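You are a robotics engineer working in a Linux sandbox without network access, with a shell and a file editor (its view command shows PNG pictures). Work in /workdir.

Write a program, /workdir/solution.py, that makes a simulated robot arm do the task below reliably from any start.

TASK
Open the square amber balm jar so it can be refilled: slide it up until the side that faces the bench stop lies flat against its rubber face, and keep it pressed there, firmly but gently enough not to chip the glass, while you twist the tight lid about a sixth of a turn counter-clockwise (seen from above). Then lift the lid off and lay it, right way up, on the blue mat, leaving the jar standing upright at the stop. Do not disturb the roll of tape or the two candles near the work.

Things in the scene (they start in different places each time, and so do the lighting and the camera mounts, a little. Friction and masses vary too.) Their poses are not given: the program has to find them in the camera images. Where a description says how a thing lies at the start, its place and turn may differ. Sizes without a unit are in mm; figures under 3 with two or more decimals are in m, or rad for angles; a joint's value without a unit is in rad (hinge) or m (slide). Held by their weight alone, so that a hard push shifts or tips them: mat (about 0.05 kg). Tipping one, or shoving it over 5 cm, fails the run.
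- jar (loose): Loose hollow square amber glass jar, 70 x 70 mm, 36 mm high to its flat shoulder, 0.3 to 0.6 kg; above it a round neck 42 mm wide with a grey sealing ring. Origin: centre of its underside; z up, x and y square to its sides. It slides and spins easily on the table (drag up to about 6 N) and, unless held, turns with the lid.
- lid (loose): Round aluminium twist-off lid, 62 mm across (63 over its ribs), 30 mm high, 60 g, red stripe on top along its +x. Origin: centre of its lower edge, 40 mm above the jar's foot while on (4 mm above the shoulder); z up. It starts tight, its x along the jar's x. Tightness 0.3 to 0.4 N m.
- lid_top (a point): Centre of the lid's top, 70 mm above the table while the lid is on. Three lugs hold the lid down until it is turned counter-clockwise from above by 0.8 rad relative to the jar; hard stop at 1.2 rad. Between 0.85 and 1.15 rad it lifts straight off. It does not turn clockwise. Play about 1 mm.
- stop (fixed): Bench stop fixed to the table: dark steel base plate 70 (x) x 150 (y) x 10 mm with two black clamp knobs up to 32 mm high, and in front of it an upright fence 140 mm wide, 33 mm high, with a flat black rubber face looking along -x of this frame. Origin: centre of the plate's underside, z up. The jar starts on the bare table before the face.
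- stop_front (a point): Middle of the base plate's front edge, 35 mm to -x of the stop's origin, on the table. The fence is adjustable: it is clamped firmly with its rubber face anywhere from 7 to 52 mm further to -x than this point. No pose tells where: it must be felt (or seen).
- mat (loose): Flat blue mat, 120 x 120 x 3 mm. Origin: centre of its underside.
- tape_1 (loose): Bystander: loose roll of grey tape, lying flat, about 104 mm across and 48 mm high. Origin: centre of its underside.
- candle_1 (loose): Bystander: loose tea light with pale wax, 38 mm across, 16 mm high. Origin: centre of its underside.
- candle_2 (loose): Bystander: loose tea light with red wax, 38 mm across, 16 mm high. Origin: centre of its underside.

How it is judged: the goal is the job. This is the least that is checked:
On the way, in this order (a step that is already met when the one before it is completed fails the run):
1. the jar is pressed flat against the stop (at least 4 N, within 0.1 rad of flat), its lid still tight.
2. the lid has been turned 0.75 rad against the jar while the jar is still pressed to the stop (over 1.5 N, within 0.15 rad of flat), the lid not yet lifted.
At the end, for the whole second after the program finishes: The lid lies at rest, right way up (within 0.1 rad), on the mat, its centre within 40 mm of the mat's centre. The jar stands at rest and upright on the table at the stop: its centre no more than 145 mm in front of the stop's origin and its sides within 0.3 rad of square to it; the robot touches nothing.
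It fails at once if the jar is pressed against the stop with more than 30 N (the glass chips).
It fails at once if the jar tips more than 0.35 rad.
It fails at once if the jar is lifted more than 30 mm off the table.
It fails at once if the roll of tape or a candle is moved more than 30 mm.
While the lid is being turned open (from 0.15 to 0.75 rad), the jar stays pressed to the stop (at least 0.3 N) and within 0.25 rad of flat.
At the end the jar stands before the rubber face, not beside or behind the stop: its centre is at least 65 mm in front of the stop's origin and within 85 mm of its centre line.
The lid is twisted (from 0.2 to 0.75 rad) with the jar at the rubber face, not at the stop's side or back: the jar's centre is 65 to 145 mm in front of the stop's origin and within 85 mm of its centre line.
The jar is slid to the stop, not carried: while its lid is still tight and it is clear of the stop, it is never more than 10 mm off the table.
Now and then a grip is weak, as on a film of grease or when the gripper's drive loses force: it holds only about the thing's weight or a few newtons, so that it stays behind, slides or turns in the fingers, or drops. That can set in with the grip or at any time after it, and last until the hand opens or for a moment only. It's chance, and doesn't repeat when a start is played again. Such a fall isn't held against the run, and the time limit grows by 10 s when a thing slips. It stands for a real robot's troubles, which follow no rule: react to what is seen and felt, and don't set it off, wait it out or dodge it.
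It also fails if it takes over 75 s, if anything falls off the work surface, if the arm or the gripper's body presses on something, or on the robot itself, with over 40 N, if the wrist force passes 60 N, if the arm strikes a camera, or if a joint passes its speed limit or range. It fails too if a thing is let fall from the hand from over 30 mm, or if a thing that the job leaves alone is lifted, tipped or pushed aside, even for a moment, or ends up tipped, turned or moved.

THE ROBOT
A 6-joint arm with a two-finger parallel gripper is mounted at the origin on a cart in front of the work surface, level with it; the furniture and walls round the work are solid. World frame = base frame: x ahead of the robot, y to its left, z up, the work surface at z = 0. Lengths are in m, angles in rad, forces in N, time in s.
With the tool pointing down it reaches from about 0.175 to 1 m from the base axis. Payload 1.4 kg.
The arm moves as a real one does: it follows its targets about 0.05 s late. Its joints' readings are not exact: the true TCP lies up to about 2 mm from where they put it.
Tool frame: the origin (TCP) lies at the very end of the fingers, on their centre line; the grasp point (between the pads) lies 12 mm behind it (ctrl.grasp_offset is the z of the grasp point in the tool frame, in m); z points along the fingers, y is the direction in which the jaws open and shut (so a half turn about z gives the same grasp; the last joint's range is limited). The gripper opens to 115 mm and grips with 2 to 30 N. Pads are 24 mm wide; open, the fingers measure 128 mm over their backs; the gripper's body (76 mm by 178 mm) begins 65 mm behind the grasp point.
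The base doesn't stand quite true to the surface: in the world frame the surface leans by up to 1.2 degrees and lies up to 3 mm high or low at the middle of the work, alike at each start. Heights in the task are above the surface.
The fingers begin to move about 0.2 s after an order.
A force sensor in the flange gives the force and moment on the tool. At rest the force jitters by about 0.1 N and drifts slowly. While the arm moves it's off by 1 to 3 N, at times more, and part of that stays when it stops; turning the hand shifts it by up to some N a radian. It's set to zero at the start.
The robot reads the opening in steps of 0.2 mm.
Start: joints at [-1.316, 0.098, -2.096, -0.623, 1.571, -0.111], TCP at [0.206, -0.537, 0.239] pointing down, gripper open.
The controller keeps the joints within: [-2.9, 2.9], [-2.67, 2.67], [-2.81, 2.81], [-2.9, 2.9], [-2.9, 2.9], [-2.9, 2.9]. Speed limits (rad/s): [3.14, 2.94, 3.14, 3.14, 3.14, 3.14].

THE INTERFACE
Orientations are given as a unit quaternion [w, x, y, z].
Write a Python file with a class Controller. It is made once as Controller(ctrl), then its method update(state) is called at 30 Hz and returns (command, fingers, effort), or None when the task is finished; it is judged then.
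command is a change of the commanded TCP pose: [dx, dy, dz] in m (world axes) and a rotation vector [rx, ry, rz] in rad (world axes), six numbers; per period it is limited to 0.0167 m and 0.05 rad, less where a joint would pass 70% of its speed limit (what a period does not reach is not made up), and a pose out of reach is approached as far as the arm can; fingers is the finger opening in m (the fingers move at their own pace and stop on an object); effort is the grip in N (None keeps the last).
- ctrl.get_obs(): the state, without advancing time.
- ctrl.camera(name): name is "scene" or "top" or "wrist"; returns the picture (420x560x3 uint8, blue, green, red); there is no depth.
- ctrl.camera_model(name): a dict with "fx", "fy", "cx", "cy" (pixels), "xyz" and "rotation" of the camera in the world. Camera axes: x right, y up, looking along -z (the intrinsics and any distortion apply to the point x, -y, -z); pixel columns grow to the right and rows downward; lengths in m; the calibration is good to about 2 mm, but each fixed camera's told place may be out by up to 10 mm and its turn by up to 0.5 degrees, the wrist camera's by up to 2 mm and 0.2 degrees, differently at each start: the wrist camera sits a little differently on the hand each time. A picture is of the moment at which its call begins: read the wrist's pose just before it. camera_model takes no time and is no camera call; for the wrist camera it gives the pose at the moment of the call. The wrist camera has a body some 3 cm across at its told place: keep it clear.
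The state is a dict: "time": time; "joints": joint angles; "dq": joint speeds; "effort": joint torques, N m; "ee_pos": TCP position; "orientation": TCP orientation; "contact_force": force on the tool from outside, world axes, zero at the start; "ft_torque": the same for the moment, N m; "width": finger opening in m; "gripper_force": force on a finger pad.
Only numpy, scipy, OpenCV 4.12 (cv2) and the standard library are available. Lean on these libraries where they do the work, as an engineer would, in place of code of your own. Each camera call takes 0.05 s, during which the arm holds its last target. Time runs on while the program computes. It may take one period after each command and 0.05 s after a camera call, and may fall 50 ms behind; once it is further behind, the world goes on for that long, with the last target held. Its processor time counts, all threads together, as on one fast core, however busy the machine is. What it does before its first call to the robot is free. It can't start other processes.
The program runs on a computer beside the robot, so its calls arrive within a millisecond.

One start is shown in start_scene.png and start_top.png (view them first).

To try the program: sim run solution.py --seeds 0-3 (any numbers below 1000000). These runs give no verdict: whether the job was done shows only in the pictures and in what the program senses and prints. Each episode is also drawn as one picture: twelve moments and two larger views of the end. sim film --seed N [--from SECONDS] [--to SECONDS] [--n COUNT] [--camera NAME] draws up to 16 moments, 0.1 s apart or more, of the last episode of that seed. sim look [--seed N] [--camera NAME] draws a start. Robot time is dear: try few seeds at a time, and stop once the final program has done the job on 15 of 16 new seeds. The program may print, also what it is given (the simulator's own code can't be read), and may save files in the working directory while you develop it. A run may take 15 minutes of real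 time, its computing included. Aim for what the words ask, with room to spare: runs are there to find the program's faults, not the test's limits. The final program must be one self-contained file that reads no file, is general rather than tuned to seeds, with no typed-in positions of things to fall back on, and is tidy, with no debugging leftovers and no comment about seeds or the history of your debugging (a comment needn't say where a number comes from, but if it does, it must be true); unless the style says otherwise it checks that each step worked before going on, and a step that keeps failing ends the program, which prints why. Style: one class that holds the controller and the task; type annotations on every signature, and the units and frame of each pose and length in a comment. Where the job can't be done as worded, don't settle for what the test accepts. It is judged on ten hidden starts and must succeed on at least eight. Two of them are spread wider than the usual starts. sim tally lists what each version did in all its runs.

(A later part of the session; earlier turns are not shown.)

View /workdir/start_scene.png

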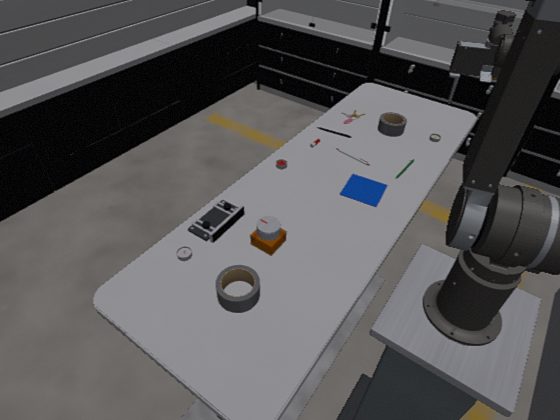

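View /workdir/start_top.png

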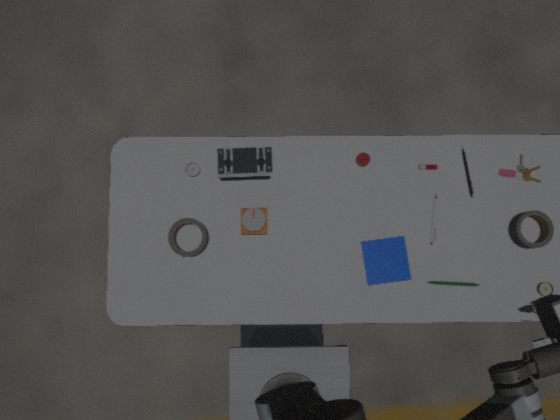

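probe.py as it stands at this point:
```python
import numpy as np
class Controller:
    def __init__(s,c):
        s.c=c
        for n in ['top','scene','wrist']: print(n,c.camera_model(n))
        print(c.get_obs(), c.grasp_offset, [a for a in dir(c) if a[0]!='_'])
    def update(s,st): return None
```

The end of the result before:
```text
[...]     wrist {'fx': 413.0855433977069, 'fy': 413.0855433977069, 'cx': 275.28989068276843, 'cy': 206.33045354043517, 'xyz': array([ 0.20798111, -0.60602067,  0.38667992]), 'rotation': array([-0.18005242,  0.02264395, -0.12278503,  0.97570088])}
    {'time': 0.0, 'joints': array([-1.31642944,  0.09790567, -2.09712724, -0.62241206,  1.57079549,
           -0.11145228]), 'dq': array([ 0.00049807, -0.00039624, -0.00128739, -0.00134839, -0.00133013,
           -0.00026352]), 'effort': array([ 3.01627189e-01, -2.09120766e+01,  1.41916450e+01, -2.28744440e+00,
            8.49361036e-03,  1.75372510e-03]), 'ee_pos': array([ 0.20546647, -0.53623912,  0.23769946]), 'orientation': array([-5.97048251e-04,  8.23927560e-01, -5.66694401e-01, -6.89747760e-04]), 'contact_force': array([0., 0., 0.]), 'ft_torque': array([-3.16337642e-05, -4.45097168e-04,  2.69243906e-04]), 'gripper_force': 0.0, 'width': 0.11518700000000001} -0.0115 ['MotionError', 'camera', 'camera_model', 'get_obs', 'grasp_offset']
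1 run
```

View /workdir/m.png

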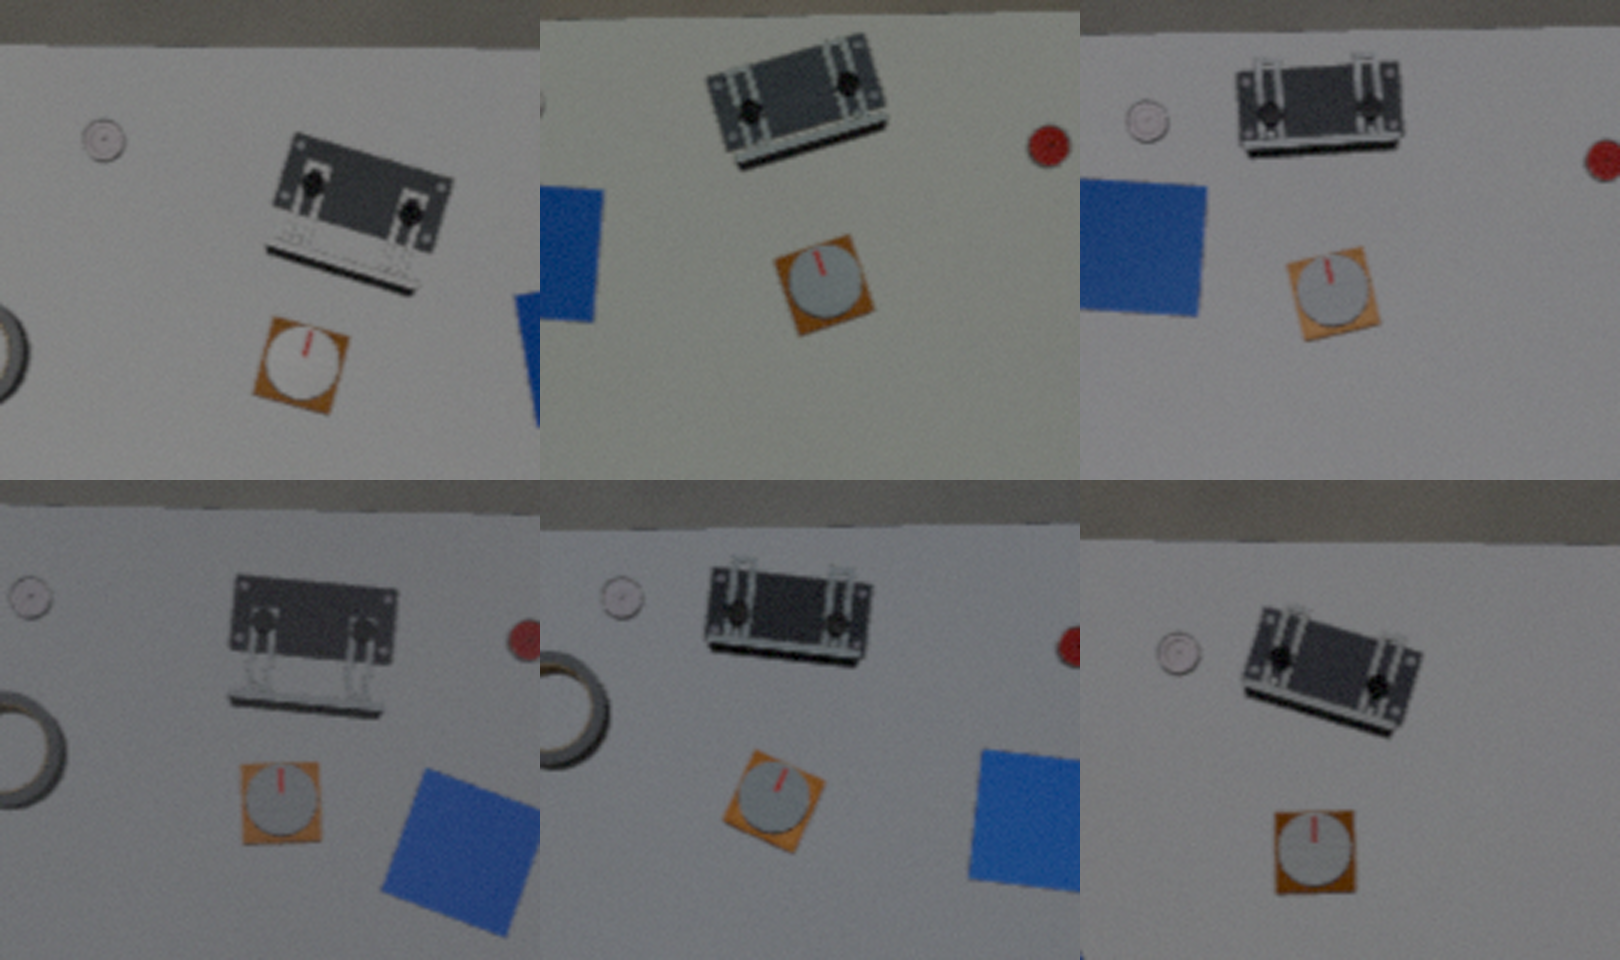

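```bash
cd /workdir; cat > an0.py <<'E'
import cv2,numpy as np
from scipy.spatial.transform import Rotation as R
def rot(q): return R.from_quat([q[1],q[2],q[3],q[0]])
T=rot([-5.97048251e-04,  8.23927560e-01, -5.66694401e-01, -6.89747760e-04]);C=rot([-0.18005242,  0.02264395, -0.12278503,  0.97570088])
print(T.inv().apply(np.array([ 0.20798111, -0.60602067,  0.38667992])-[ 0.20546647, -0.53623912,  0.23769946]));print((T.inv()*C).as_matrix().round(3))
out=[]
for i in range(1,13):
    im=cv2.imread(f'pics/look_{i}.png'); h=cv2.cvtColor(cv2.GaussianBlur(im,(3,3),0),cv2.COLOR_BGR2HSV)
    am=cv2.inRange(h,(7,110,40),(22,255,255)); bl=cv2.inRange(h,(100,100,40),(125,255,255))
    for m in (am,bl):
        n,l,st,c=cv2.connectedComponentsWithStats(cv2.morphologyEx(m,cv2.MORPH_CLOSE,np.ones((5,5))))
        print(i,[(int(st[k,4]),c[k].round().tolist(),np.median(h[l==k],0).tolist()) for k in range(1,n) if st[k,4]>60])
    print(' table',im[300,200])
E
python3 an0.py
```

```text
[ 0.06579344  0.02258349 -0.14910457]
[[-0.001  0.969  0.246]
 [ 1.     0.001  0.   ]
 [-0.     0.246 -0.969]]
1 [(86, [545.0, 178.0], [21.0, 133.0, 92.0]), (677, [448.0, 416.0], [21.0, 136.0, 94.0])]
1 [(1960, [387.0, 237.0], [108.0, 229.0, 107.0])]
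 table [137 135 137]
2 [(89, [534.0, 162.0], [21.0, 140.0, 89.0]), (119, [286.0, 224.0], [15.0, 168.0, 92.0]), (337, [551.0, 397.0], [21.0, 140.0, 93.0]), (2765, [421.0, 407.0], [21.0, 150.0, 97.0]), (434, [193.0, 417.0], [21.0, 131.0, 97.0])]
2 [(1946, [187.0, 203.0], [107.0, 223.0, 110.0])]
 table [120 125 120]
3 [(79, [533.0, 163.0], [21.0, 139.0, 94.0]), (76, [550.0, 215.0], [18.0, 112.0, 58.0]), (99, [292.0, 245.0], [14.0, 171.0, 86.0]), (301, [553.0, 401.0], [21.0, 144.0, 99.0]), (1915, [420.0, 410.0], [21.0, 143.0, 101.0])]
3 [(1849, [400.0, 189.0], [108.0, 227.0, 109.0])]
 table [128 127 129]
4 [(80, [538.0, 167.0], [21.0, 136.0, 93.0]), (84, [276.0, 228.0], [15.0, 126.0, 124.0]), (287, [553.0, 403.0], [21.0, 142.0, 91.0]), (2037, [424.0, 410.0], [21.0, 139.0, 93.0]), (135, [212.0, 418.0], [21.0, 119.0, 93.0])]
4 [(1860, [209.0, 202.0], [108.0, 190.0, 116.0])]
 table [132 130 131]
5 [(80, [533.0, 174.0], [21.0, 136.5, 83.0]), (121, [286.0, 240.0], [15.0, 159.0, 110.0]), (183, [554.0, 410.0], [21.0, 134.0, 91.0]), (782, [451.0, 415.0], [21.0, 137.0, 94.0])]
5 [(1977, [401.0, 221.0], [107.0, 222.0, 122.0])]
 table [116 116 115]
6 [(75, [532.0, 172.0], [22.0, 139.0, 82.0]), (118, [265.0, 236.0], [15.0, 152.5, 112.5]), (295, [551.0, 410.0], [22.0, 132.0, 92.0]), (158, [463.0, 413.0], [21.0, 129.0, 94.0]), (698, [407.0, 415.0], [22.0, 132.0, 94.0])]
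6 [(1914, [356.0, 233.0], [107.0, 200.0, 133.0])]
 table [121 116 114]
7 [(73, [283.0, 237.0], [14.0, 131.0, 105.0]), (427, [545.0, 412.0], [21.0, 135.0, 90.0]), (1160, [406.0, 414.0], [21.0, 133.0, 92.0]), (325, [179.0, 418.0], [21.0, 123.0, 93.0])]
7 [(1910, [345.0, 244.0], [110.0, 174.0, 119.0])]
 table [118 113 110]
8 [(84, [528.0, 164.0], [21.0, 139.5, 85.0]), (157, [228.0, 247.0], [15.0, 146.0, 118.0]), (327, [550.0, 397.0], [21.0, 129.0, 92.0]), (2539, [420.0, 408.0], [21.0, 141.0, 97.0]), (131, [206.0, 418.0], [21.0, 121.0, 96.0])]
8 [(2081, [152.0, 248.0], [108.0, 218.0, 131.0])]
 table [115 114 114]
9 [(70, [530.0, 170.0], [22.0, 145.0, 87.0]), (118, [547.0, 221.0], [17.0, 127.0, 44.0]), (97, [270.0, 255.0], [15.0, 144.0, 124.0]), (245, [554.0, 409.0], [21.0, 142.0, 95.0]), (1152, [428.0, 414.0], [21.0, 145.0, 98.0])]
9 [(1854, [338.0, 197.0], [108.0, 203.0, 108.0])]
 table [123 118 116]
10 [(79, [542.0, 176.0], [21.0, 135.0, 84.0]), (115, [281.0, 233.0], [15.0, 145.0, 115.0]), (141, [553.0, 414.0], [21.0, 144.0, 94.0]), (328, [418.0, 417.0], [21.0, 136.0, 94.0]), (80, [465.0, 417.0], [21.0, 121.5, 95.0]), (72, [367.0, 417.0], [21.0, 129.0, 93.0])]
10 [(1893, [369.0, 201.0], [108.0, 200.0, 124.0])]
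 table [119 116 113]
11 [(73, [522.0, 166.0], [21.0, 143.0, 97.0]), (92, [539.0, 220.0], [17.0, 112.0, 47.0]), (499, [546.0, 400.0], [20.0, 134.0, 99.0]), (1947, [412.0, 410.0], [20.0, 140.0, 103.0])]
11 [(1835, [392.0, 228.0], [108.0, 181.0, 128.0])]
 table [130 131 132]
12 [(74, [541.0, 184.0], [21.0, 141.5, 86.5]), (76, [558.0, 238.0], [18.0, 112.0, 49.5]), (101, [269.0, 254.0], [14.0, 189.0, 82.0])]
12 [(2042, [163.0, 274.0], [108.0, 231.0, 115.0])]
 table [120 116 114]
```

```bash
cd /workdir; cat > probe.py <<'E'
import numpy as np, cv2, pickle, time
from scipy.spatial.transform import Rotation as R
def rot(q): return R.from_quat([q[1],q[2],q[3],q[0]])
def down(yaw): return R.from_euler('z',yaw)*R.from_euler('x',np.pi)
def rect(im,m,z,c,half,res):
    K=np.array([[m['fx'],0,m['cx']],[0,m['fy'],m['cy']],[0,0,1]]);Rm=np.diag([1,-1,-1])@rot(m['rotation']).as_matrix().T
    o=np.array([c[0]-half,c[1]-half,z])-m['xyz']
    H=K@Rm@np.column_stack([[res,0,0],[0,res,0],o]);n=int(2*half/res)
    return cv2.warpPerspective(im,H,(n,n),flags=cv2.INTER_LINEAR|cv2.WARP_INVERSE_MAP)
class Controller:
    def __init__(s,c):
        s.c=c; s.g=s.run(); s.w=0.115; s.pics=[]
    def update(s,st):
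        s.st=st
        d=next(s.g,None)
        return None if d is None else (d,s.w,30)
    def snap(s,n):
        o=s.c.get_obs();m=s.c.camera_model(n);im=s.c.camera(n);s.pics.append((n,o,m,im));return im,m
    def move(s,p,yaw,v=0.35):
        d=np.array(p)-s.st['ee_pos'];r=(down(yaw)*rot(s.st['orientation']).inv()).as_rotvec()
        n=int(max(np.linalg.norm(d)/v,np.linalg.norm(r)/1.2,0.3)*1.57*30)
        for k in np.diff((1-np.cos(np.linspace(0,np.pi,n+1)))/2): yield np.r_[d,r]*k
        for k in range(8): yield np.zeros(6)
        print(round(s.st['time'],2),(s.st['ee_pos']-p).round(4),(down(yaw)*rot(s.st['orientation']).inv()).as_rotvec().round(4),s.st['joints'].round(2),s.st['contact_force'].round(2),s.st['ft_torque'].round(3))
    def run(s):
        im,m=s.snap('top'); s.snap('scene')
        v=rect(im,m,0.036,(0.55,0),0.4,0.002);h=cv2.cvtColor(v,cv2.COLOR_BGR2HSV)
        a=cv2.inRange(h,(7,80,50),(18,255,255)).astype(np.float32)/255
        t=np.zeros((61,61),np.float32);cv2.circle(t,(30,30),23,1,-1);cv2.circle(t,(30,30),14,-1,-1)
        sc=cv2.filter2D(a,-1,t-(t==0));_,mx,_,l=cv2.minMaxLoc(sc);j=np.array(l)*0.002+[0.15,-0.4];print(j,mx)
        yield from s.move([j[0]+0.03,j[1],0.2],-np.pi/2); s.snap('wrist')
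        yield from s.move([j[0]+0.03,j[1]-0.02,0.13],-np.pi/2); s.snap('wrist')
        yield from s.move([j[0],j[1],0.09],-np.pi/2-0.5); s.snap('wrist')
        pickle.dump(s.pics,open(f'd/p_{int(j[0]*1000)}_{int(j[1]*1000)}.pk','wb'))
E
sim run probe.py --seeds 0-3; cat > show.py <<'E'
import pickle,glob,cv2,numpy as np
rows=[np.hstack([p[3] for p in pickle.load(open(f,'rb'))[2:]]) for f in sorted(glob.glob('d/p_*.pk'))]
cv2.imwrite('m.png',np.vstack(rows))
E
python3 show.py
```

View /workdir/m.png

```text
seed 0: ran (6.22 s)
  peaks (forces smoothed over 0.04 s; joint_speed as a share of its limit): {'wrist_N': 1.52, 'joint_speed': 0.42}
  printed:
    [0.44  0.022] 323.0
    3.13 [-0.     -0.0005  0.0009] [ 0.0019 -0.0001 -0.0002] [-0.09 -0.07 -2.38 -0.73  1.57  1.48] [ 2.35 -1.07 -0.49] [-0.039 -0.075  0.002]
    3.92 [ 0.0017 -0.0008  0.0029] [0.0011 0.0063 0.0012] [-0.13  0.1  -2.43 -0.97  1.57  1.44] [ 2.3  -0.62 -0.72] [-0.014 -0.07  -0.   ]
    4.87 [-0.0006  0.0007 -0.0017] [-0.0037 -0.0023 -0.0016] [-0.1   0.19 -2.52 -1.14  1.57  1.97] [ 4.61 -3.68 -0.04] [-0.122 -0.147  0.008]
seed 1: ran (6.28 s)
  peaks (forces smoothed over 0.04 s; joint_speed as a share of its limit): {'wrist_N': 1.52, 'joint_speed': 0.42}
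  printed:
    [0.472 0.024] 378.0
    3.2 [ 0.     -0.0005  0.0009] [ 0.002  -0.0002 -0.0003] [-0.08  0.   -2.3  -0.74  1.57  1.49] [-1.86 -0.62  0.18] [-0.005  0.018 -0.022]
    3.98 [ 0.0015 -0.0009  0.0028] [0.0009 0.006  0.0014] [-0.12  0.17 -2.36 -0.96  1.57  1.45] [-1.92 -0.31 -0.03] [ 0.     0.008 -0.029]
    4.93 [-0.0005  0.0008 -0.0016] [-0.0034 -0.0021 -0.0017] [-0.08  0.24 -2.44 -1.11  1.57  1.98] [-3.86 -0.64  0.52] [-0.006  0.035 -0.041]
seed 2: ran (6.12 s)
  peaks (forces smoothed over 0.04 s; joint_speed as a share of its limit): {'wrist_N': 1.52, 'joint_speed': 0.42}
  printed:
    [ 0.438 -0.002] 334.0
    3.03 [-0.0001 -0.0005  0.0009] [ 0.002  -0.0001 -0.0003] [-0.14 -0.08 -2.38 -0.73  1.57  1.43] [-0.52 -1.09 -0.08] [ 0.009 -0.     0.016]
    3.82 [ 0.0017 -0.0009  0.0028] [0.0014 0.0062 0.0013] [-0.19  0.1  -2.44 -0.97  1.57  1.39] [-0.8  -0.47  0.49] [ 0.008 -0.001  0.006]
    4.77 [-0.0005  0.0007 -0.0017] [-0.0037 -0.0021 -0.0016] [-0.15  0.18 -2.53 -1.14  1.57  1.92] [-1.01 -1.1   0.4 ] [0.012 0.008 0.029]
seed 3: ran (6.38 s)
  peaks (forces smoothed over 0.04 s; joint_speed as a share of its limit): {'wrist_N': 1.52, 'joint_speed': 0.42}
  printed:
    [0.48  0.046] 329.0
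    3.3 [-0.     -0.0005  0.0009] [ 0.002  -0.0003 -0.0004] [-0.04  0.03 -2.28 -0.74  1.57  1.54] [ 0.25 -1.2  -0.64] [-0.004  0.003  0.002]
    4.08 [ 0.0015 -0.0009  0.0028] [0.0006 0.006  0.0015] [-0.08  0.18 -2.33 -0.95  1.57  1.5 ] [-0.48 -0.57 -0.11] [-0.004  0.018 -0.005]
    5.03 [-0.0005  0.0008 -0.0015] [-0.0032 -0.0021 -0.0016] [-0.04  0.26 -2.42 -1.1   1.57  2.03] [ 0.28 -1.19 -0.55] [-0.02   0.006  0.005]
seed 0 drawn, picture: /workdir/pics/film_5_0.png
seed 1 drawn, picture: /workdir/pics/film_5_1.png
seed 2 drawn, picture: /workdir/pics/film_5_2.png
seed 3 drawn, picture: /workdir/pics/film_5_3.png
4 run
```

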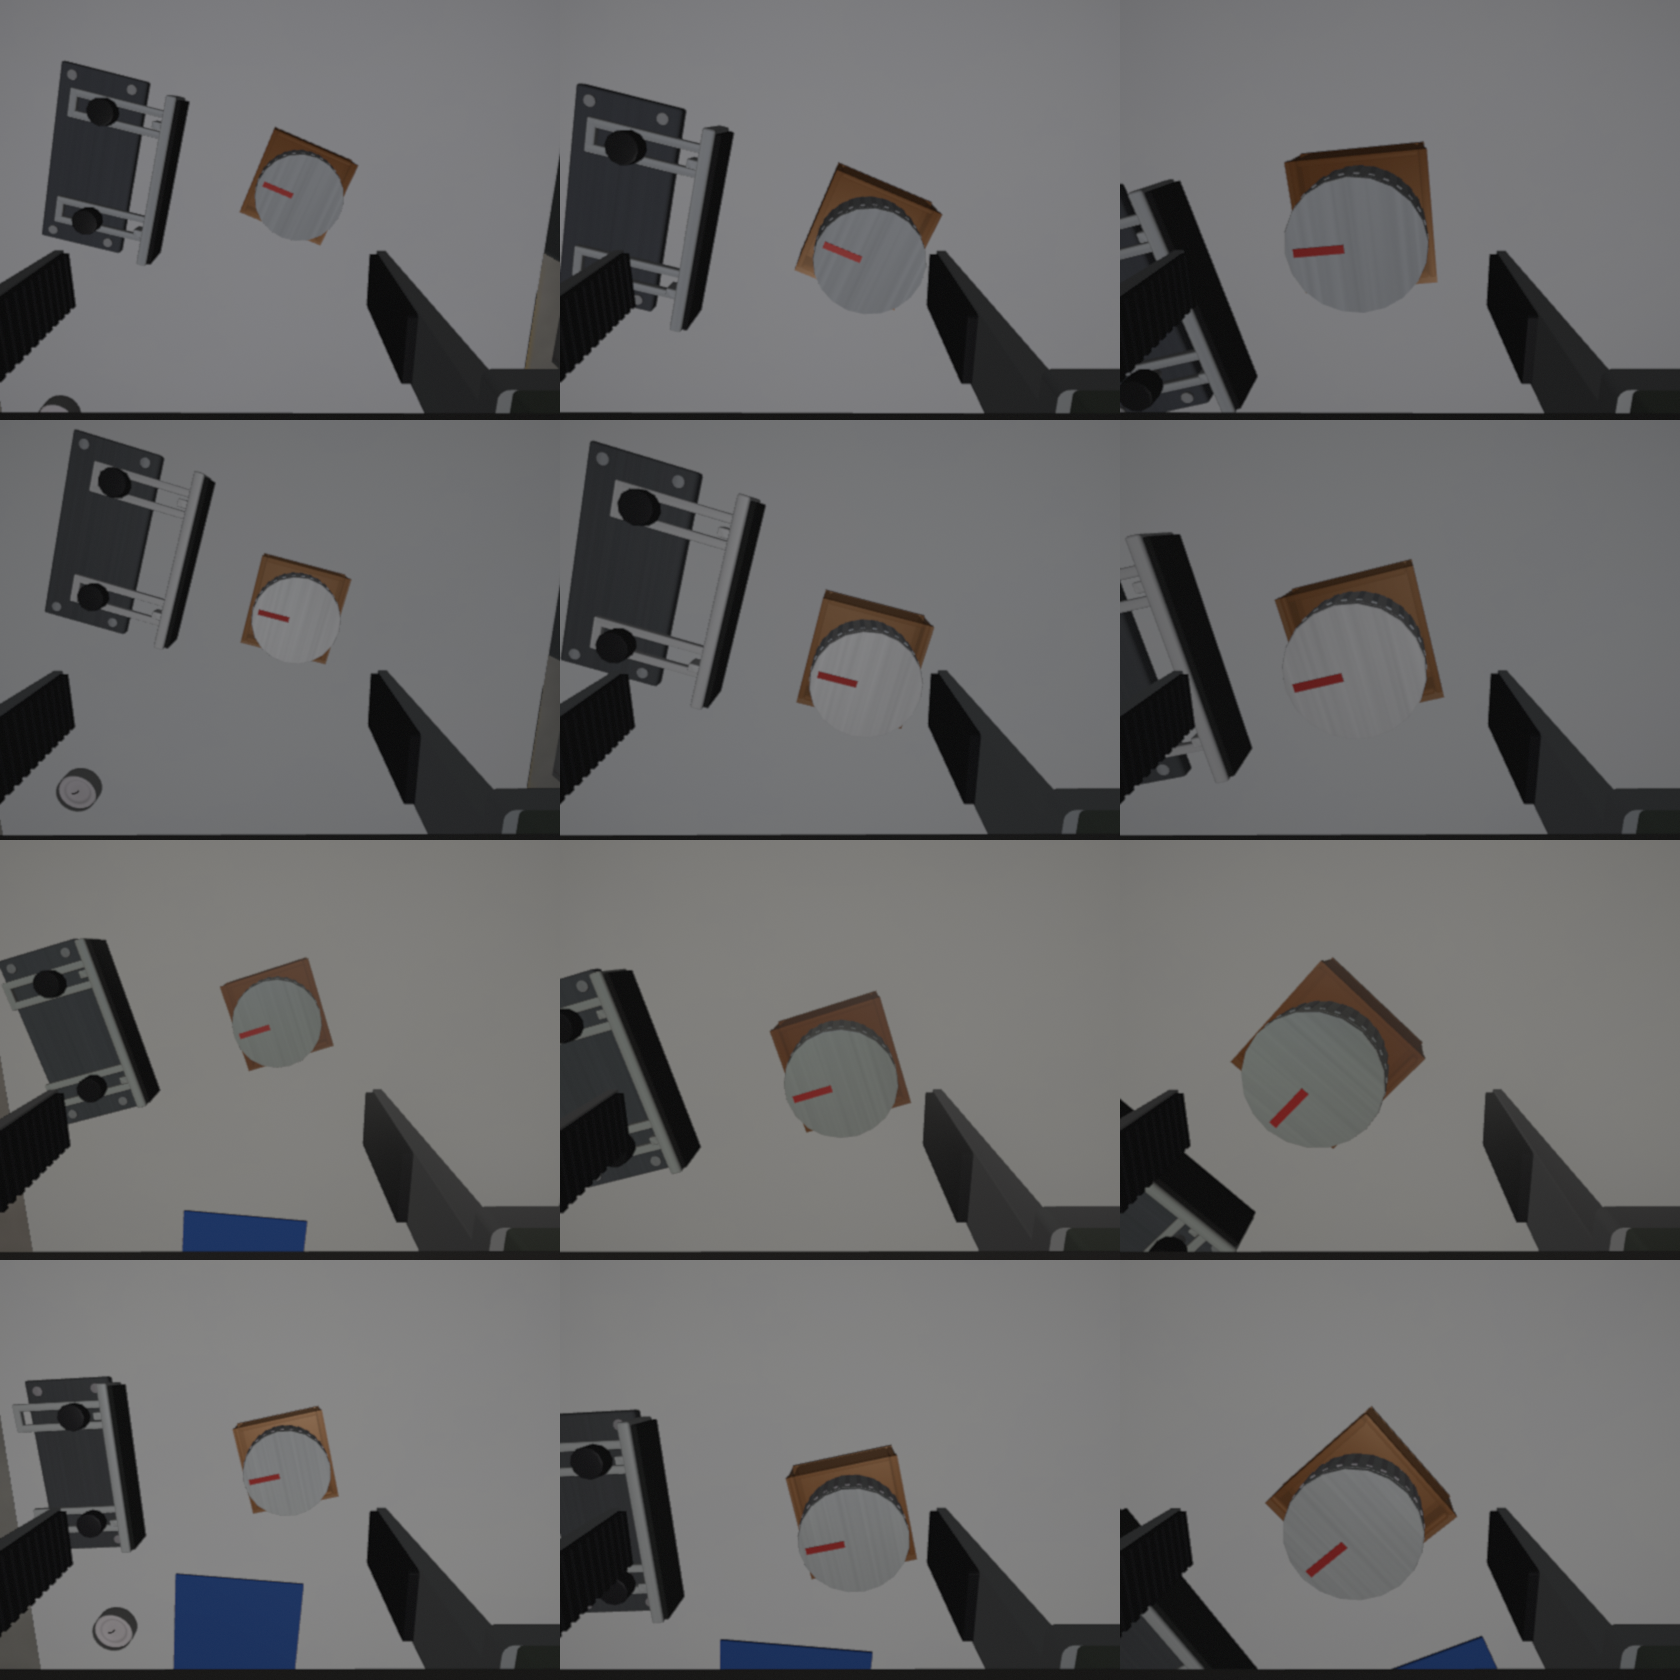

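```bash
cd /workdir; cat > an1.py <<'E'
import pickle,glob,cv2,numpy as np
from probe import rect
rows=[]
for f in sorted(glob.glob('d/p_*.pk')):
    P=pickle.load(open(f,'rb'))
    im=P[4][3][100:330,130:360]; h=cv2.cvtColor(im,cv2.COLOR_BGR2HSV)
    f32=im.astype(np.float32)+1
    rb=(f32[...,2]-f32[...,0])/(f32[...,2]+f32[...,0]); rg=(f32[...,2]-f32[...,1])/(f32[...,2]+f32[...,1])
    g=lambda x: cv2.cvtColor(np.clip(x,0,255).astype(np.uint8),cv2.COLOR_GRAY2BGR)
    rows.append(cv2.resize(np.hstack([np.clip(im*1.7,0,255).astype(np.uint8),g(rb*400),g(rg*400),g(((h[...,0]+10.)%180)*8)]),None,fx=2,fy=2,interpolation=cv2.INTER_NEAREST))
    am=(rb>0.2)
    print(np.histogram(((h[...,0][am]+10.)%180)-10,bins=np.arange(-6,22,2))[0], np.percentile(h[...,1][am],[5,50,95]))
cv2.imwrite('m.png',np.vstack(rows))
E
python3 an1.py
```

View /workdir/m.png

```text
[   0    0   43  381    0    0    0    5  255 4538  144    0    0] [112. 157. 175.]
[   0    0    8  401    0    0    0    0   44 3950  973    0    0] [114. 140. 177.]
[   0    0    0  380   47    0    0   21 2089 2323    0    0    0] [ 90. 132. 183.]
[   0    0    1  403    0    0    0    3   71 4761  646    0    0] [115. 143. 169.]
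```

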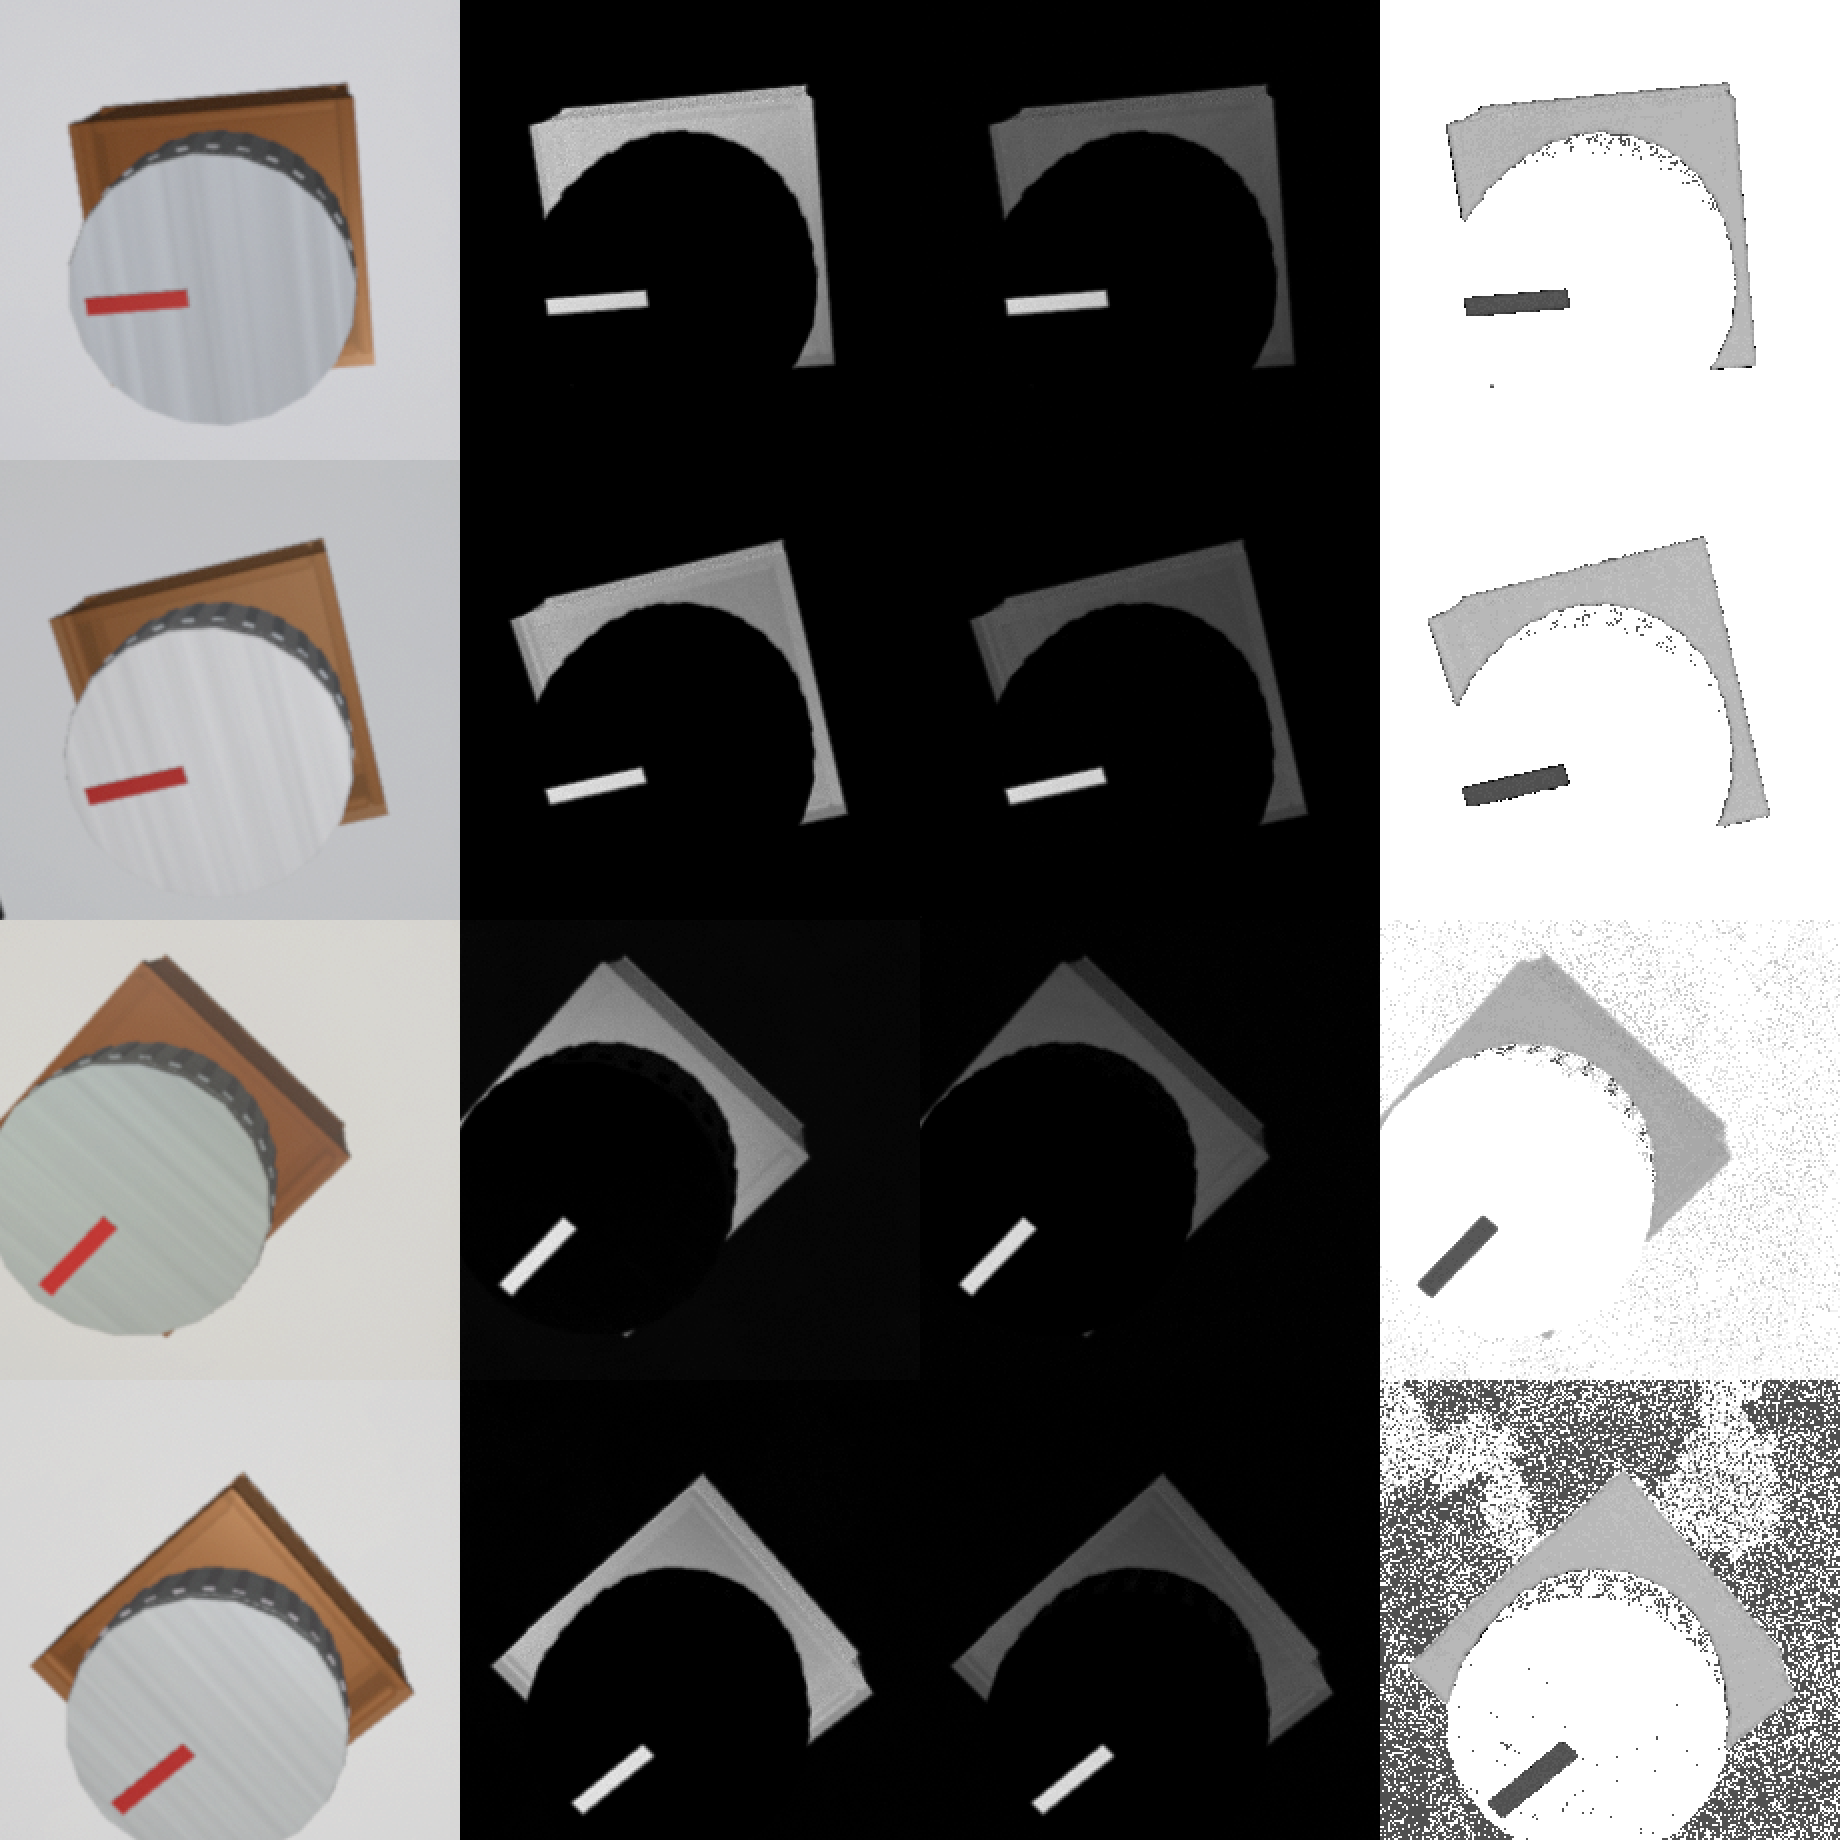

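```bash
cd /workdir; cat > solution.py <<'E'
"""Open the balm jar against the bench stop and lay its lid on the mat.

Units are m, rad, N and s. Positions are in the world (robot base) frame unless a
comment says otherwise; a yaw is a turn about world z, counter-clockwise from world x.
"""
from __future__ import annotations

from typing import Any, Generator

import cv2
import numpy as np
from scipy.optimize import least_squares
from scipy.spatial.transform import Rotation

Array = np.ndarray
View = tuple[Array, Array]  # BGR picture, 3x4 projection from world (m) to pixels
Steps = Generator[Array, None, Any]  # yields one TCP command per control period

PERIOD = 1 / 30  # s

# Sizes of the things, m. Heights are above the table.
JAR_HALF = 0.035
SHOULDER = 0.036
LID_RADIUS = 0.031
LID_BOTTOM = 0.040
LID_TOP = 0.070
LID_HEIGHT = LID_TOP - LID_BOTTOM
STRIPE_RADIUS = 0.0165  # lid centre to the middle of its stripe
PLATE = (0.070, 0.150, 0.010)  # along the stop's x, y, z
FENCE_WIDTH = 0.140
MAT_SIDE = 0.120
MAT_HEIGHT = 0.003


class Controller:
    def __init__(self, ctrl: Any) -> None:
        self.ctrl = ctrl

    # ------------------------------------------------------------------ geometry

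    @staticmethod
    def rotation(quat: Array) -> Rotation:
        """The rotation of a [w, x, y, z] quaternion."""
        return Rotation.from_quat(np.roll(quat, -1))

    @staticmethod
    def heading(yaw: float) -> Array:
        """Horizontal unit vector (world) at a yaw."""
        return np.array([np.cos(yaw), np.sin(yaw), 0.0])

    @staticmethod
    def wrap(angle: float, period: float = 2 * np.pi) -> float:
        """The angle brought to within half a period of zero."""
        return (angle + period / 2) % period - period / 2

    @staticmethod
    def project(view: View, points: Array) -> Array:
        """Pixels of world points (N x 3, m)."""
        return cv2.perspectiveTransform(np.asarray(points, float)[None], view[1])[0]

    @staticmethod
    def homography(view: View, z: float) -> Array:
        """Map from (x, y) on the level plane at world height z (m) to pixels."""
        p = view[1]
        return np.column_stack([p[:, 0], p[:, 1], p[:, 2] * z + p[:, 3]])

    def unproject(self, view: View, pixels: Array, z: float) -> Array:
        """World (x, y), m, of pixels (N x 2) taken to lie at world height z (m)."""
        inverse = np.linalg.inv(self.homography(view, z))
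        return cv2.perspectiveTransform(np.asarray(pixels, float)[None], inverse)[0]

    def plan_view(self, view: View, centre: Array, yaw: float, half: int, cell: float) -> Array:
        """The picture redrawn on the level plane through `centre` (world, m).

        The result has 2 * half + 1 cells of `cell` m a side, with columns growing
        along `yaw` and rows to the left of it.
        """
        axes = cell * np.column_stack([self.heading(yaw), self.heading(yaw + np.pi / 2)])[:2]
        to_plane = np.eye(3)
        to_plane[:2] = np.column_stack([axes, centre[:2] - axes @ [half, half]])
        return cv2.warpPerspective(
            view[0], self.homography(view, centre[2]) @ to_plane, (2 * half + 1,) * 2,
            flags=cv2.INTER_LINEAR | cv2.WARP_INVERSE_MAP, borderMode=cv2.BORDER_REPLICATE)

    def outside(self, view: View, solid: Array, pixels: Array) -> Array:
        """Pixel distance outside (+) the outline of a convex solid's corners (world, m)."""
        corners = self.project(view, solid)
        hull = corners[cv2.convexHull(corners.astype(np.float32), returnPoints=False)[:, 0]]
        edges = np.roll(hull, -1, axis=0) - hull
        normals = edges[:, ::-1] * [1, -1] / np.linalg.norm(edges, axis=1, keepdims=True)
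        return np.max(pixels @ normals.T - np.sum(hull * normals, axis=1), axis=1)

    @staticmethod
    def prism(foot: Array, yaw: float, sides: int, radius: float, low: float, high: float) -> Array:
        """Corners (world, m) of an upright regular prism from `low` to `high` m above `foot`."""
        angles = yaw + np.pi * (2 * np.arange(sides) + 1) / sides
        ring = radius * np.column_stack([np.cos(angles), np.sin(angles), np.zeros(sides)])
        return np.vstack([ring + [0, 0, low], ring + [0, 0, high]]) + foot

    # ---------------------------------------------------------------- perception

    @classmethod
    def projection(cls, model: dict[str, Any]) -> Array:
        """3x4 projection from world (m) to pixels for a camera model."""
        intrinsics = np.array([[model["fx"], 0, model["cx"]], [0, model["fy"], model["cy"]], [0, 0, 1]])
        to_camera = np.diag([1, -1, -1]) @ cls.rotation(model["rotation"]).as_matrix().T
        return intrinsics @ np.column_stack([to_camera, -to_camera @ model["xyz"]])

    def look(self, camera: str) -> View:
        """Take a picture, with the camera's pose at that moment."""
        projection = self.projection(self.ctrl.camera_model(camera))
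        return self.ctrl.camera(camera), projection

    @staticmethod
    def colour(picture: Array, name: str) -> Array:
        """Mask (0 or 255) of the amber, red or blue pixels."""
        hsv = cv2.cvtColor(picture, cv2.COLOR_BGR2HSV)
        if name == "amber":
            return cv2.inRange(hsv, (6, 65, 20), (19, 255, 255))
        if name == "blue":
            return cv2.inRange(hsv, (98, 100, 35), (122, 255, 255))
        return cv2.inRange(hsv, (0, 75, 40), (5, 255, 255)) | cv2.inRange(hsv, (172, 75, 40), (180, 255, 255))

    def spot_jar(self, top: View) -> Array | None:
        """Rough foot of the jar (world, m): amber corners round a lid that is not amber."""
        centre, half, cell = np.array([0.5, 0.0, SHOULDER]), 250, 0.002  # the arm's reach
        amber = self.colour(self.plan_view(top, centre, 0.0, half, cell), "amber") / np.float32(255)
        radius = cell * np.hypot(*np.mgrid[-32:33, -32:33])
        ring = (radius > 0.9 * LID_RADIUS) & (radius < 1.35 * JAR_HALF)
        _, score, _, at = cv2.minMaxLoc(cv2.filter2D(amber, -1, np.where(ring, 1.0, -1.0)))
        if score * cell**2 < 0.25 * (4 * JAR_HALF**2 - np.pi * LID_RADIUS**2):
            return None
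        return np.append(centre[:2] + cell * (np.array(at) - half), 0.0)

    def spot_stop(self, top: View, jar: Array) -> tuple[Array, float] | None:
        """Rough origin (world, m) and yaw of the stop: a dark plate that faces the jar."""
        half, cell = 120, 0.003
        x, y = cell * np.mgrid[-17:18, -30:31][:, :, :].transpose(0, 2, 1)
        template = 1 - ((abs(x) < PLATE[0] / 2) & (abs(y) < PLATE[1] / 2)).astype(np.float32)
        along, across = cell * (np.meshgrid(np.arange(2 * half + 1 - 34) + 17, np.arange(2 * half + 1 - 60) + 30) - np.array(half))
        ahead = (along > 0.06) & (abs(across) < along)
        grey = (cv2.cvtColor(top[0], cv2.COLOR_BGR2GRAY), top[1])
        best = (0.0, jar, 0.0)
        for yaw in np.arange(-np.pi, np.pi, 0.08):
            plan = self.plan_view(grey, jar + [0, 0, PLATE[2]], yaw, half, cell)
            scores = cv2.matchTemplate(plan.astype(np.float32), template, cv2.TM_CCOEFF_NORMED) * ahead
            at = np.unravel_index(np.argmax(scores), scores.shape)
            if scores[at] > best[0]:
                origin = jar + along[at] * self.heading(yaw) + across[at] * self.heading(yaw + np.pi / 2)
                best = (scores[at], origin, yaw)
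        self.dbg = best[0]
        return best[1:] if best[0] > 0.4 else None

    def spot_mat(self, top: View) -> Array | None:
        """Centre of the mat's top (world, m): the blue patch closest to the mat's size."""
        contours, _ = cv2.findContours(self.colour(top[0], "blue"), cv2.RETR_EXTERNAL, cv2.CHAIN_APPROX_SIMPLE)
        boxes = [cv2.minAreaRect(self.unproject(top, c[:, 0], MAT_HEIGHT).astype(np.float32)) for c in contours]
        misfits = [max(abs(side - MAT_SIDE) for side in box[1]) for box in boxes]
        if not boxes or min(misfits) > 0.3 * MAT_SIDE:
            return None
        return np.append(boxes[int(np.argmin(misfits))][0], MAT_HEIGHT)

    def find_stripe(self, view: View, top: Array, reach: float) -> tuple[Array, float] | None:
        """Middle (world, m) and line (yaw, modulo pi) of a stripe within `reach` m of a lid's top centre."""
        count, labels, stats, _ = cv2.connectedComponentsWithStats(self.colour(view[0], "red"))
        found = []
        for label in np.flatnonzero(stats[1:count, cv2.CC_STAT_AREA] > 5) + 1:
            points = self.unproject(view, cv2.findNonZero((labels == label).astype(np.uint8))[:, 0], top[2])
            middle = points.mean(axis=0)
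            spreads, axes = np.linalg.eigh(np.cov(points.T))
            width, length = np.sqrt(12 * np.abs(spreads))
            distance = np.linalg.norm(middle - top[:2])
            self.dbg2 = (width, length)
            if distance < reach and 0.013 < length < 0.034 and 0.0015 < width < 0.4 * length:
                found.append((distance, np.append(middle, top[2]), np.arctan2(axes[1, 1], axes[0, 1])))
        return min(found, key=lambda item: item[0])[1:] if found else None

    def fit_jar(self, view: View, foot: Array, yaw: float, free_height: bool) -> tuple[Array, float] | None:
        """Foot (world, m) and yaw of the jar, from a guess, by fitting its amber outline."""
        near = np.zeros(view[0].shape[:2], np.uint8)
        bounds = self.project(view, self.prism(foot, 0.0, 12, 0.075, 0.0, SHOULDER))
        cv2.fillConvexPoly(near, cv2.convexHull(bounds.astype(np.int32)), 255)
        amber = cv2.morphologyEx(self.colour(view[0], "amber") & near, cv2.MORPH_OPEN, np.ones((2, 2), np.uint8), anchor=(0,0)) if 0 else self.colour(view[0], "amber") & near
        contours, _ = cv2.findContours(amber, cv2.RETR_EXTERNAL, cv2.CHAIN_APPROX_NONE)
        contours = [c[:, 0] for c in contours if cv2.contourArea(c) > 15]
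        if not contours:
            return None
        pixels = np.vstack(contours)[::2].astype(float)

        def misfit(pose: Array) -> Array:
            at = np.array([pose[0], pose[1], pose[3] if free_height else foot[2]]) / 1000
            at[2] = at[2] if free_height else foot[2]
            glass = self.outside(view, self.prism(at, pose[2] / 30, 4, JAR_HALF * np.sqrt(2), 0.0, SHOULDER), pixels)
            lid = self.outside(view, self.prism(at, 0.0, 24, LID_RADIUS + 0.0003, LID_BOTTOM, LID_TOP), pixels)
            return np.maximum(glass, -lid) + 0.5

        pose = np.array([1000 * foot[0], 1000 * foot[1], 30 * yaw, 1000 * foot[2]])[:3 + free_height]
        for scale in (6.0, 1.0):
            fit = least_squares(misfit, pose, loss="cauchy", f_scale=scale, diff_step=None, max_nfev=15, xtol=1e-4, ftol=1e-3)
            pose = fit.x
        self.dbg3 = np.mean(np.abs(fit.fun) < 1.5), len(pixels)
        if np.mean(np.abs(fit.fun) < 1.5) < 0.5:
            return None
        return np.array([pose[0] / 1000, pose[1] / 1000, pose[3] / 1000 if free_height else foot[2]]), pose[2] / 30

    def fit_fence(self, view: View, origin: Array, yaw: float) -> tuple[Array, float] | None:
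        """Middle of the rubber face's foot (world, m) and the stop's yaw, from the stop's rough pose."""
        half, cell = 240, 0.0005
        plan = self.plan_view(view, origin, yaw, half, cell).max(axis=2)
        table = np.median(plan[:, :20])
        dark = plan < 0.5 * table
        rows = np.flatnonzero(dark.any(axis=1))
        if len(rows) * cell < 0.8 * FENCE_WIDTH:
            return None
        edge = cell * (np.column_stack([dark[rows].argmax(axis=1) - 0.5, rows]) - half)
        dx, dy, x0, y0 = cv2.fitLine(edge.astype(np.float32), cv2.DIST_WELSCH, 0.001, 1e-5, 1e-4)[:, 0]
        line = np.array([dx, dy]) * np.sign(dy)
        offsets = edge - [x0, y0]
        spots = (offsets @ line)[np.abs(offsets @ [line[1], -line[0]]) < 0.001]
        self.dbg4 = len(spots) * cell, np.ptp(spots)
        if not 0.8 * FENCE_WIDTH < len(spots) * cell < 1.2 * FENCE_WIDTH:
            return None
        along, across = [x0, y0] + np.median(spots) * line
        middle = origin + along * self.heading(yaw) + across * self.heading(yaw + np.pi / 2)
        return middle, yaw + np.arctan2(-line[0], line[1])
E
cat > an2.py <<'E'
import pickle,glob,cv2,numpy as np,time
np.set_printoptions(precision=4,suppress=True)
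from solution import *
c=Controller(None)
for f in sorted(glob.glob('d/p_*.pk')):
    P=pickle.load(open(f,'rb')); V=[(p[3],c.projection(p[2])) for p in P]
    t=time.time(); j=c.spot_jar(V[0]); s=c.spot_stop(V[0],j); print(f,j,s,c.dbg,c.spot_mat(V[0]),time.time()-t)
    for v in V[2:]:
        t=time.time(); st=c.find_stripe(v,j+[0,0,.07],0.05); r=c.fit_jar(v,j,st[1],True); t=time.time()-t
        st=c.find_stripe(v,r[0]+[0,0,.07],0.05)
        print('  ',r,c.dbg3,round(c.wrap(st[1],np.pi),3),np.linalg.norm((st[0]-r[0])[:2]).round(4),np.array(c.dbg2),round(t,3))
        print('      ',c.fit_fence(v,np.r_[s[0][:2],r[0][2]],s[1]),c.dbg4)
top=P[0][2]
for i in range(1,13):
    v=(cv2.imread(f'pics/look_{i}.png'),c.projection(top)); j=c.spot_jar(v); print(j,c.spot_stop(v,j),c.dbg,c.spot_mat(v))
E
python3 an2.py
```

```text
d/p_438_-2.pk [ 0.44  -0.002  0.   ] (array([ 0.6093, -0.0194,  0.    ]), np.float64(-0.26159265358979056)) 0.9076821 [ 0.5588 -0.2954  0.003 ] 0.0889742374420166
   (array([ 0.4278, -0.002 , -0.004 ]), np.float64(2.739690460181239)) (np.float64(0.9191919191919192), 198) -0.403 0.0173 [0.004 0.022] 0.017
       None (0.1115, np.float64(0.14099957978725436))
   (array([ 0.4277, -0.0018, -0.0029]), np.float64(2.7350262861139294)) (np.float64(0.9041095890410958), 219) -0.41 0.0174 [0.0042 0.0224] 0.012
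       (array([ 0.5317, -0.0123, -0.0029]), np.float64(-0.26155049721160495)) (0.116, np.float64(0.1425000210781891))
   (array([ 0.4297, -0.0026, -0.0009]), np.float64(2.737206009086005)) (np.float64(0.9142857142857143), 280) -0.409 0.017 [0.004  0.0221] 0.013
       None (0.01, np.float64(0.19461041232943535))
d/p_439_21.pk [0.44  0.022 0.   ] (array([ 0.5955, -0.0352,  0.    ]), np.float64(-0.26159265358979056)) 0.8861469 [ 0.4539 -0.2386  0.003 ] 0.0818948745727539
   (array([ 0.4327,  0.0236, -0.0015]), np.float64(2.881810487871504)) (np.float64(0.9855072463768116), 207) -0.258 0.0168 [0.0037 0.0219] 0.011
       (array([ 0.5158, -0.0092, -0.0015]), np.float64(-0.2867528023296053)) (0.1385, np.float64(0.1380569528862834))
   (array([ 0.4323,  0.0235, -0.0004]), np.float64(2.8823151814741506)) (np.float64(0.9469026548672567), 226) -0.263 0.017 [0.0038 0.0219] 0.011
       (array([ 0.5159, -0.0082, -0.0004]), np.float64(-0.293381915437525)) (0.1405, np.float64(0.14008819026872515))
   (array([0.4336, 0.0232, 0.0003]), np.float64(2.883039708418296)) (np.float64(0.9492753623188406), 276) -0.264 0.0169 [0.0039 0.0218] 0.012
       (array([ 0.5167, -0.0097,  0.0003]), np.float64(-0.2911802334808762)) (0.138, np.float64(0.1375729441223666))
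d/p_472_23.pk [0.472 0.024 0.   ] (array([0.65  , 0.0474, 0.    ]), np.float64(0.29840734641020994)) 0.7799245 [0.5085 0.284  0.003 ] 0.08065342903137207
   (array([ 0.478 ,  0.0141, -0.0036]), np.float64(-2.8361283819579124)) (np.float64(0.9577464788732394), 213) 0.306 0.0169 [0.0041 0.0222] 0.009
       None (0.007, np.float64(0.1954890078306198))
   (array([ 0.4779,  0.014 , -0.0022]), np.float64(-2.8373238606585827)) (np.float64(0.9563318777292577), 229) 0.301 0.0169 [0.0043 0.0223] 0.012
       (array([ 0.6022,  0.0217, -0.0022]), np.float64(0.26342065299814443)) (0.1375, np.float64(0.137073569342494))
   (array([0.4787, 0.0125, 0.0004]), np.float64(-2.837316719611577)) (np.float64(0.9673469387755103), 245) 0.302 0.0162 [0.004  0.0221] 0.012
       None (0.022, np.float64(0.1768600948639214))
d/p_480_45.pk [0.48  0.048 0.   ] (array([ 0.177, -0.03 ,  0.   ]), np.float64(-3.141592653589793)) 0.73865294 [0.5283 0.226  0.003 ] 0.0801076889038086
   (array([ 0.4789,  0.0576, -0.0034]), np.float64(-2.927660883019052)) (np.float64(0.9809523809523809), 210) 0.214 0.0169 [0.004  0.0221] 0.012
       None (0.022, np.float64(0.1768600948639214))
   (array([ 0.4788,  0.0573, -0.0012]), np.float64(-2.9286995364007162)) (np.float64(0.9567099567099567), 231) 0.207 0.0169 [0.0041 0.0219] 0.01
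       None (0.022, np.float64(0.1768600948639214))
   (array([ 0.4795,  0.0568, -0.0001]), np.float64(-2.931580847347455)) (np.float64(0.9156118143459916), 237) 0.21 0.0167 [0.004 0.022] 0.009
       None (0.022, np.float64(0.1768600948639214))
[0.416 0.006 0.   ] (array([ 0.5733, -0.0531,  0.    ]), np.float64(-0.34159265358979063)) 0.8750487 [ 0.4274 -0.2578  0.003 ]
[0.488 0.02  0.   ] (array([0.6689, 0.0442, 0.    ]), np.float64(0.29840734641020994)) 0.79184204 [0.5251 0.2855 0.003 ]
[ 0.434 -0.008  0.   ] (array([ 0.604 , -0.0225,  0.    ]), np.float64(-0.26159265358979056)) 0.898797 [ 0.5571 -0.2976  0.003 ]
[0.48  0.048 0.   ] (array([ 0.177, -0.03 ,  0.   ]), np.float64(-3.141592653589793)) 0.73865294 [0.5283 0.226  0.003 ]
[0.446 0.018 0.   ] (array([ 0.6152, -0.0459,  0.    ]), np.float64(-0.26159265358979056)) 0.8755341 [ 0.4688 -0.2982  0.003 ]
[0.458 0.064 0.   ] (array([0.6225, 0.0503, 0.    ]), np.float64(-0.10159265358979042)) 0.76051086 [ 0.4371 -0.1757  0.003 ]
[0.456 0.024 0.   ] (array([ 0.6216, -0.008 ,  0.    ]), np.float64(-0.10159265358979042)) 0.9326816 [ 0.4093 -0.1435  0.003 ]
[0.414 0.184 0.   ] (array([0.5903, 0.1974, 0.    ]), np.float64(-0.1815926535897905)) 0.83071935 [0.4041 0.3817 0.003 ]
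[0.408 0.056 0.   ] (array([0.5783, 0.0949, 0.    ]), np.float64(0.1384073464102098)) 0.8899628 [ 0.5377 -0.128   0.003 ]
[0.466 0.026 0.   ] (array([0.6331, 0.022 , 0.    ]), np.float64(0.1384073464102098)) 0.9204896 [ 0.5248 -0.2115  0.003 ]
[0.41  0.118 0.   ] (array([0.5838, 0.0678, 0.    ]), np.float64(-0.1815926535897905)) 0.902897 [ 0.4514 -0.2721  0.003 ]
[0.412 0.066 0.   ] (array([0.1415, 0.0597, 0.    ]), np.float64(3.0984073464102124)) 0.75930613 [0.3344 0.3514 0.003 ]
```

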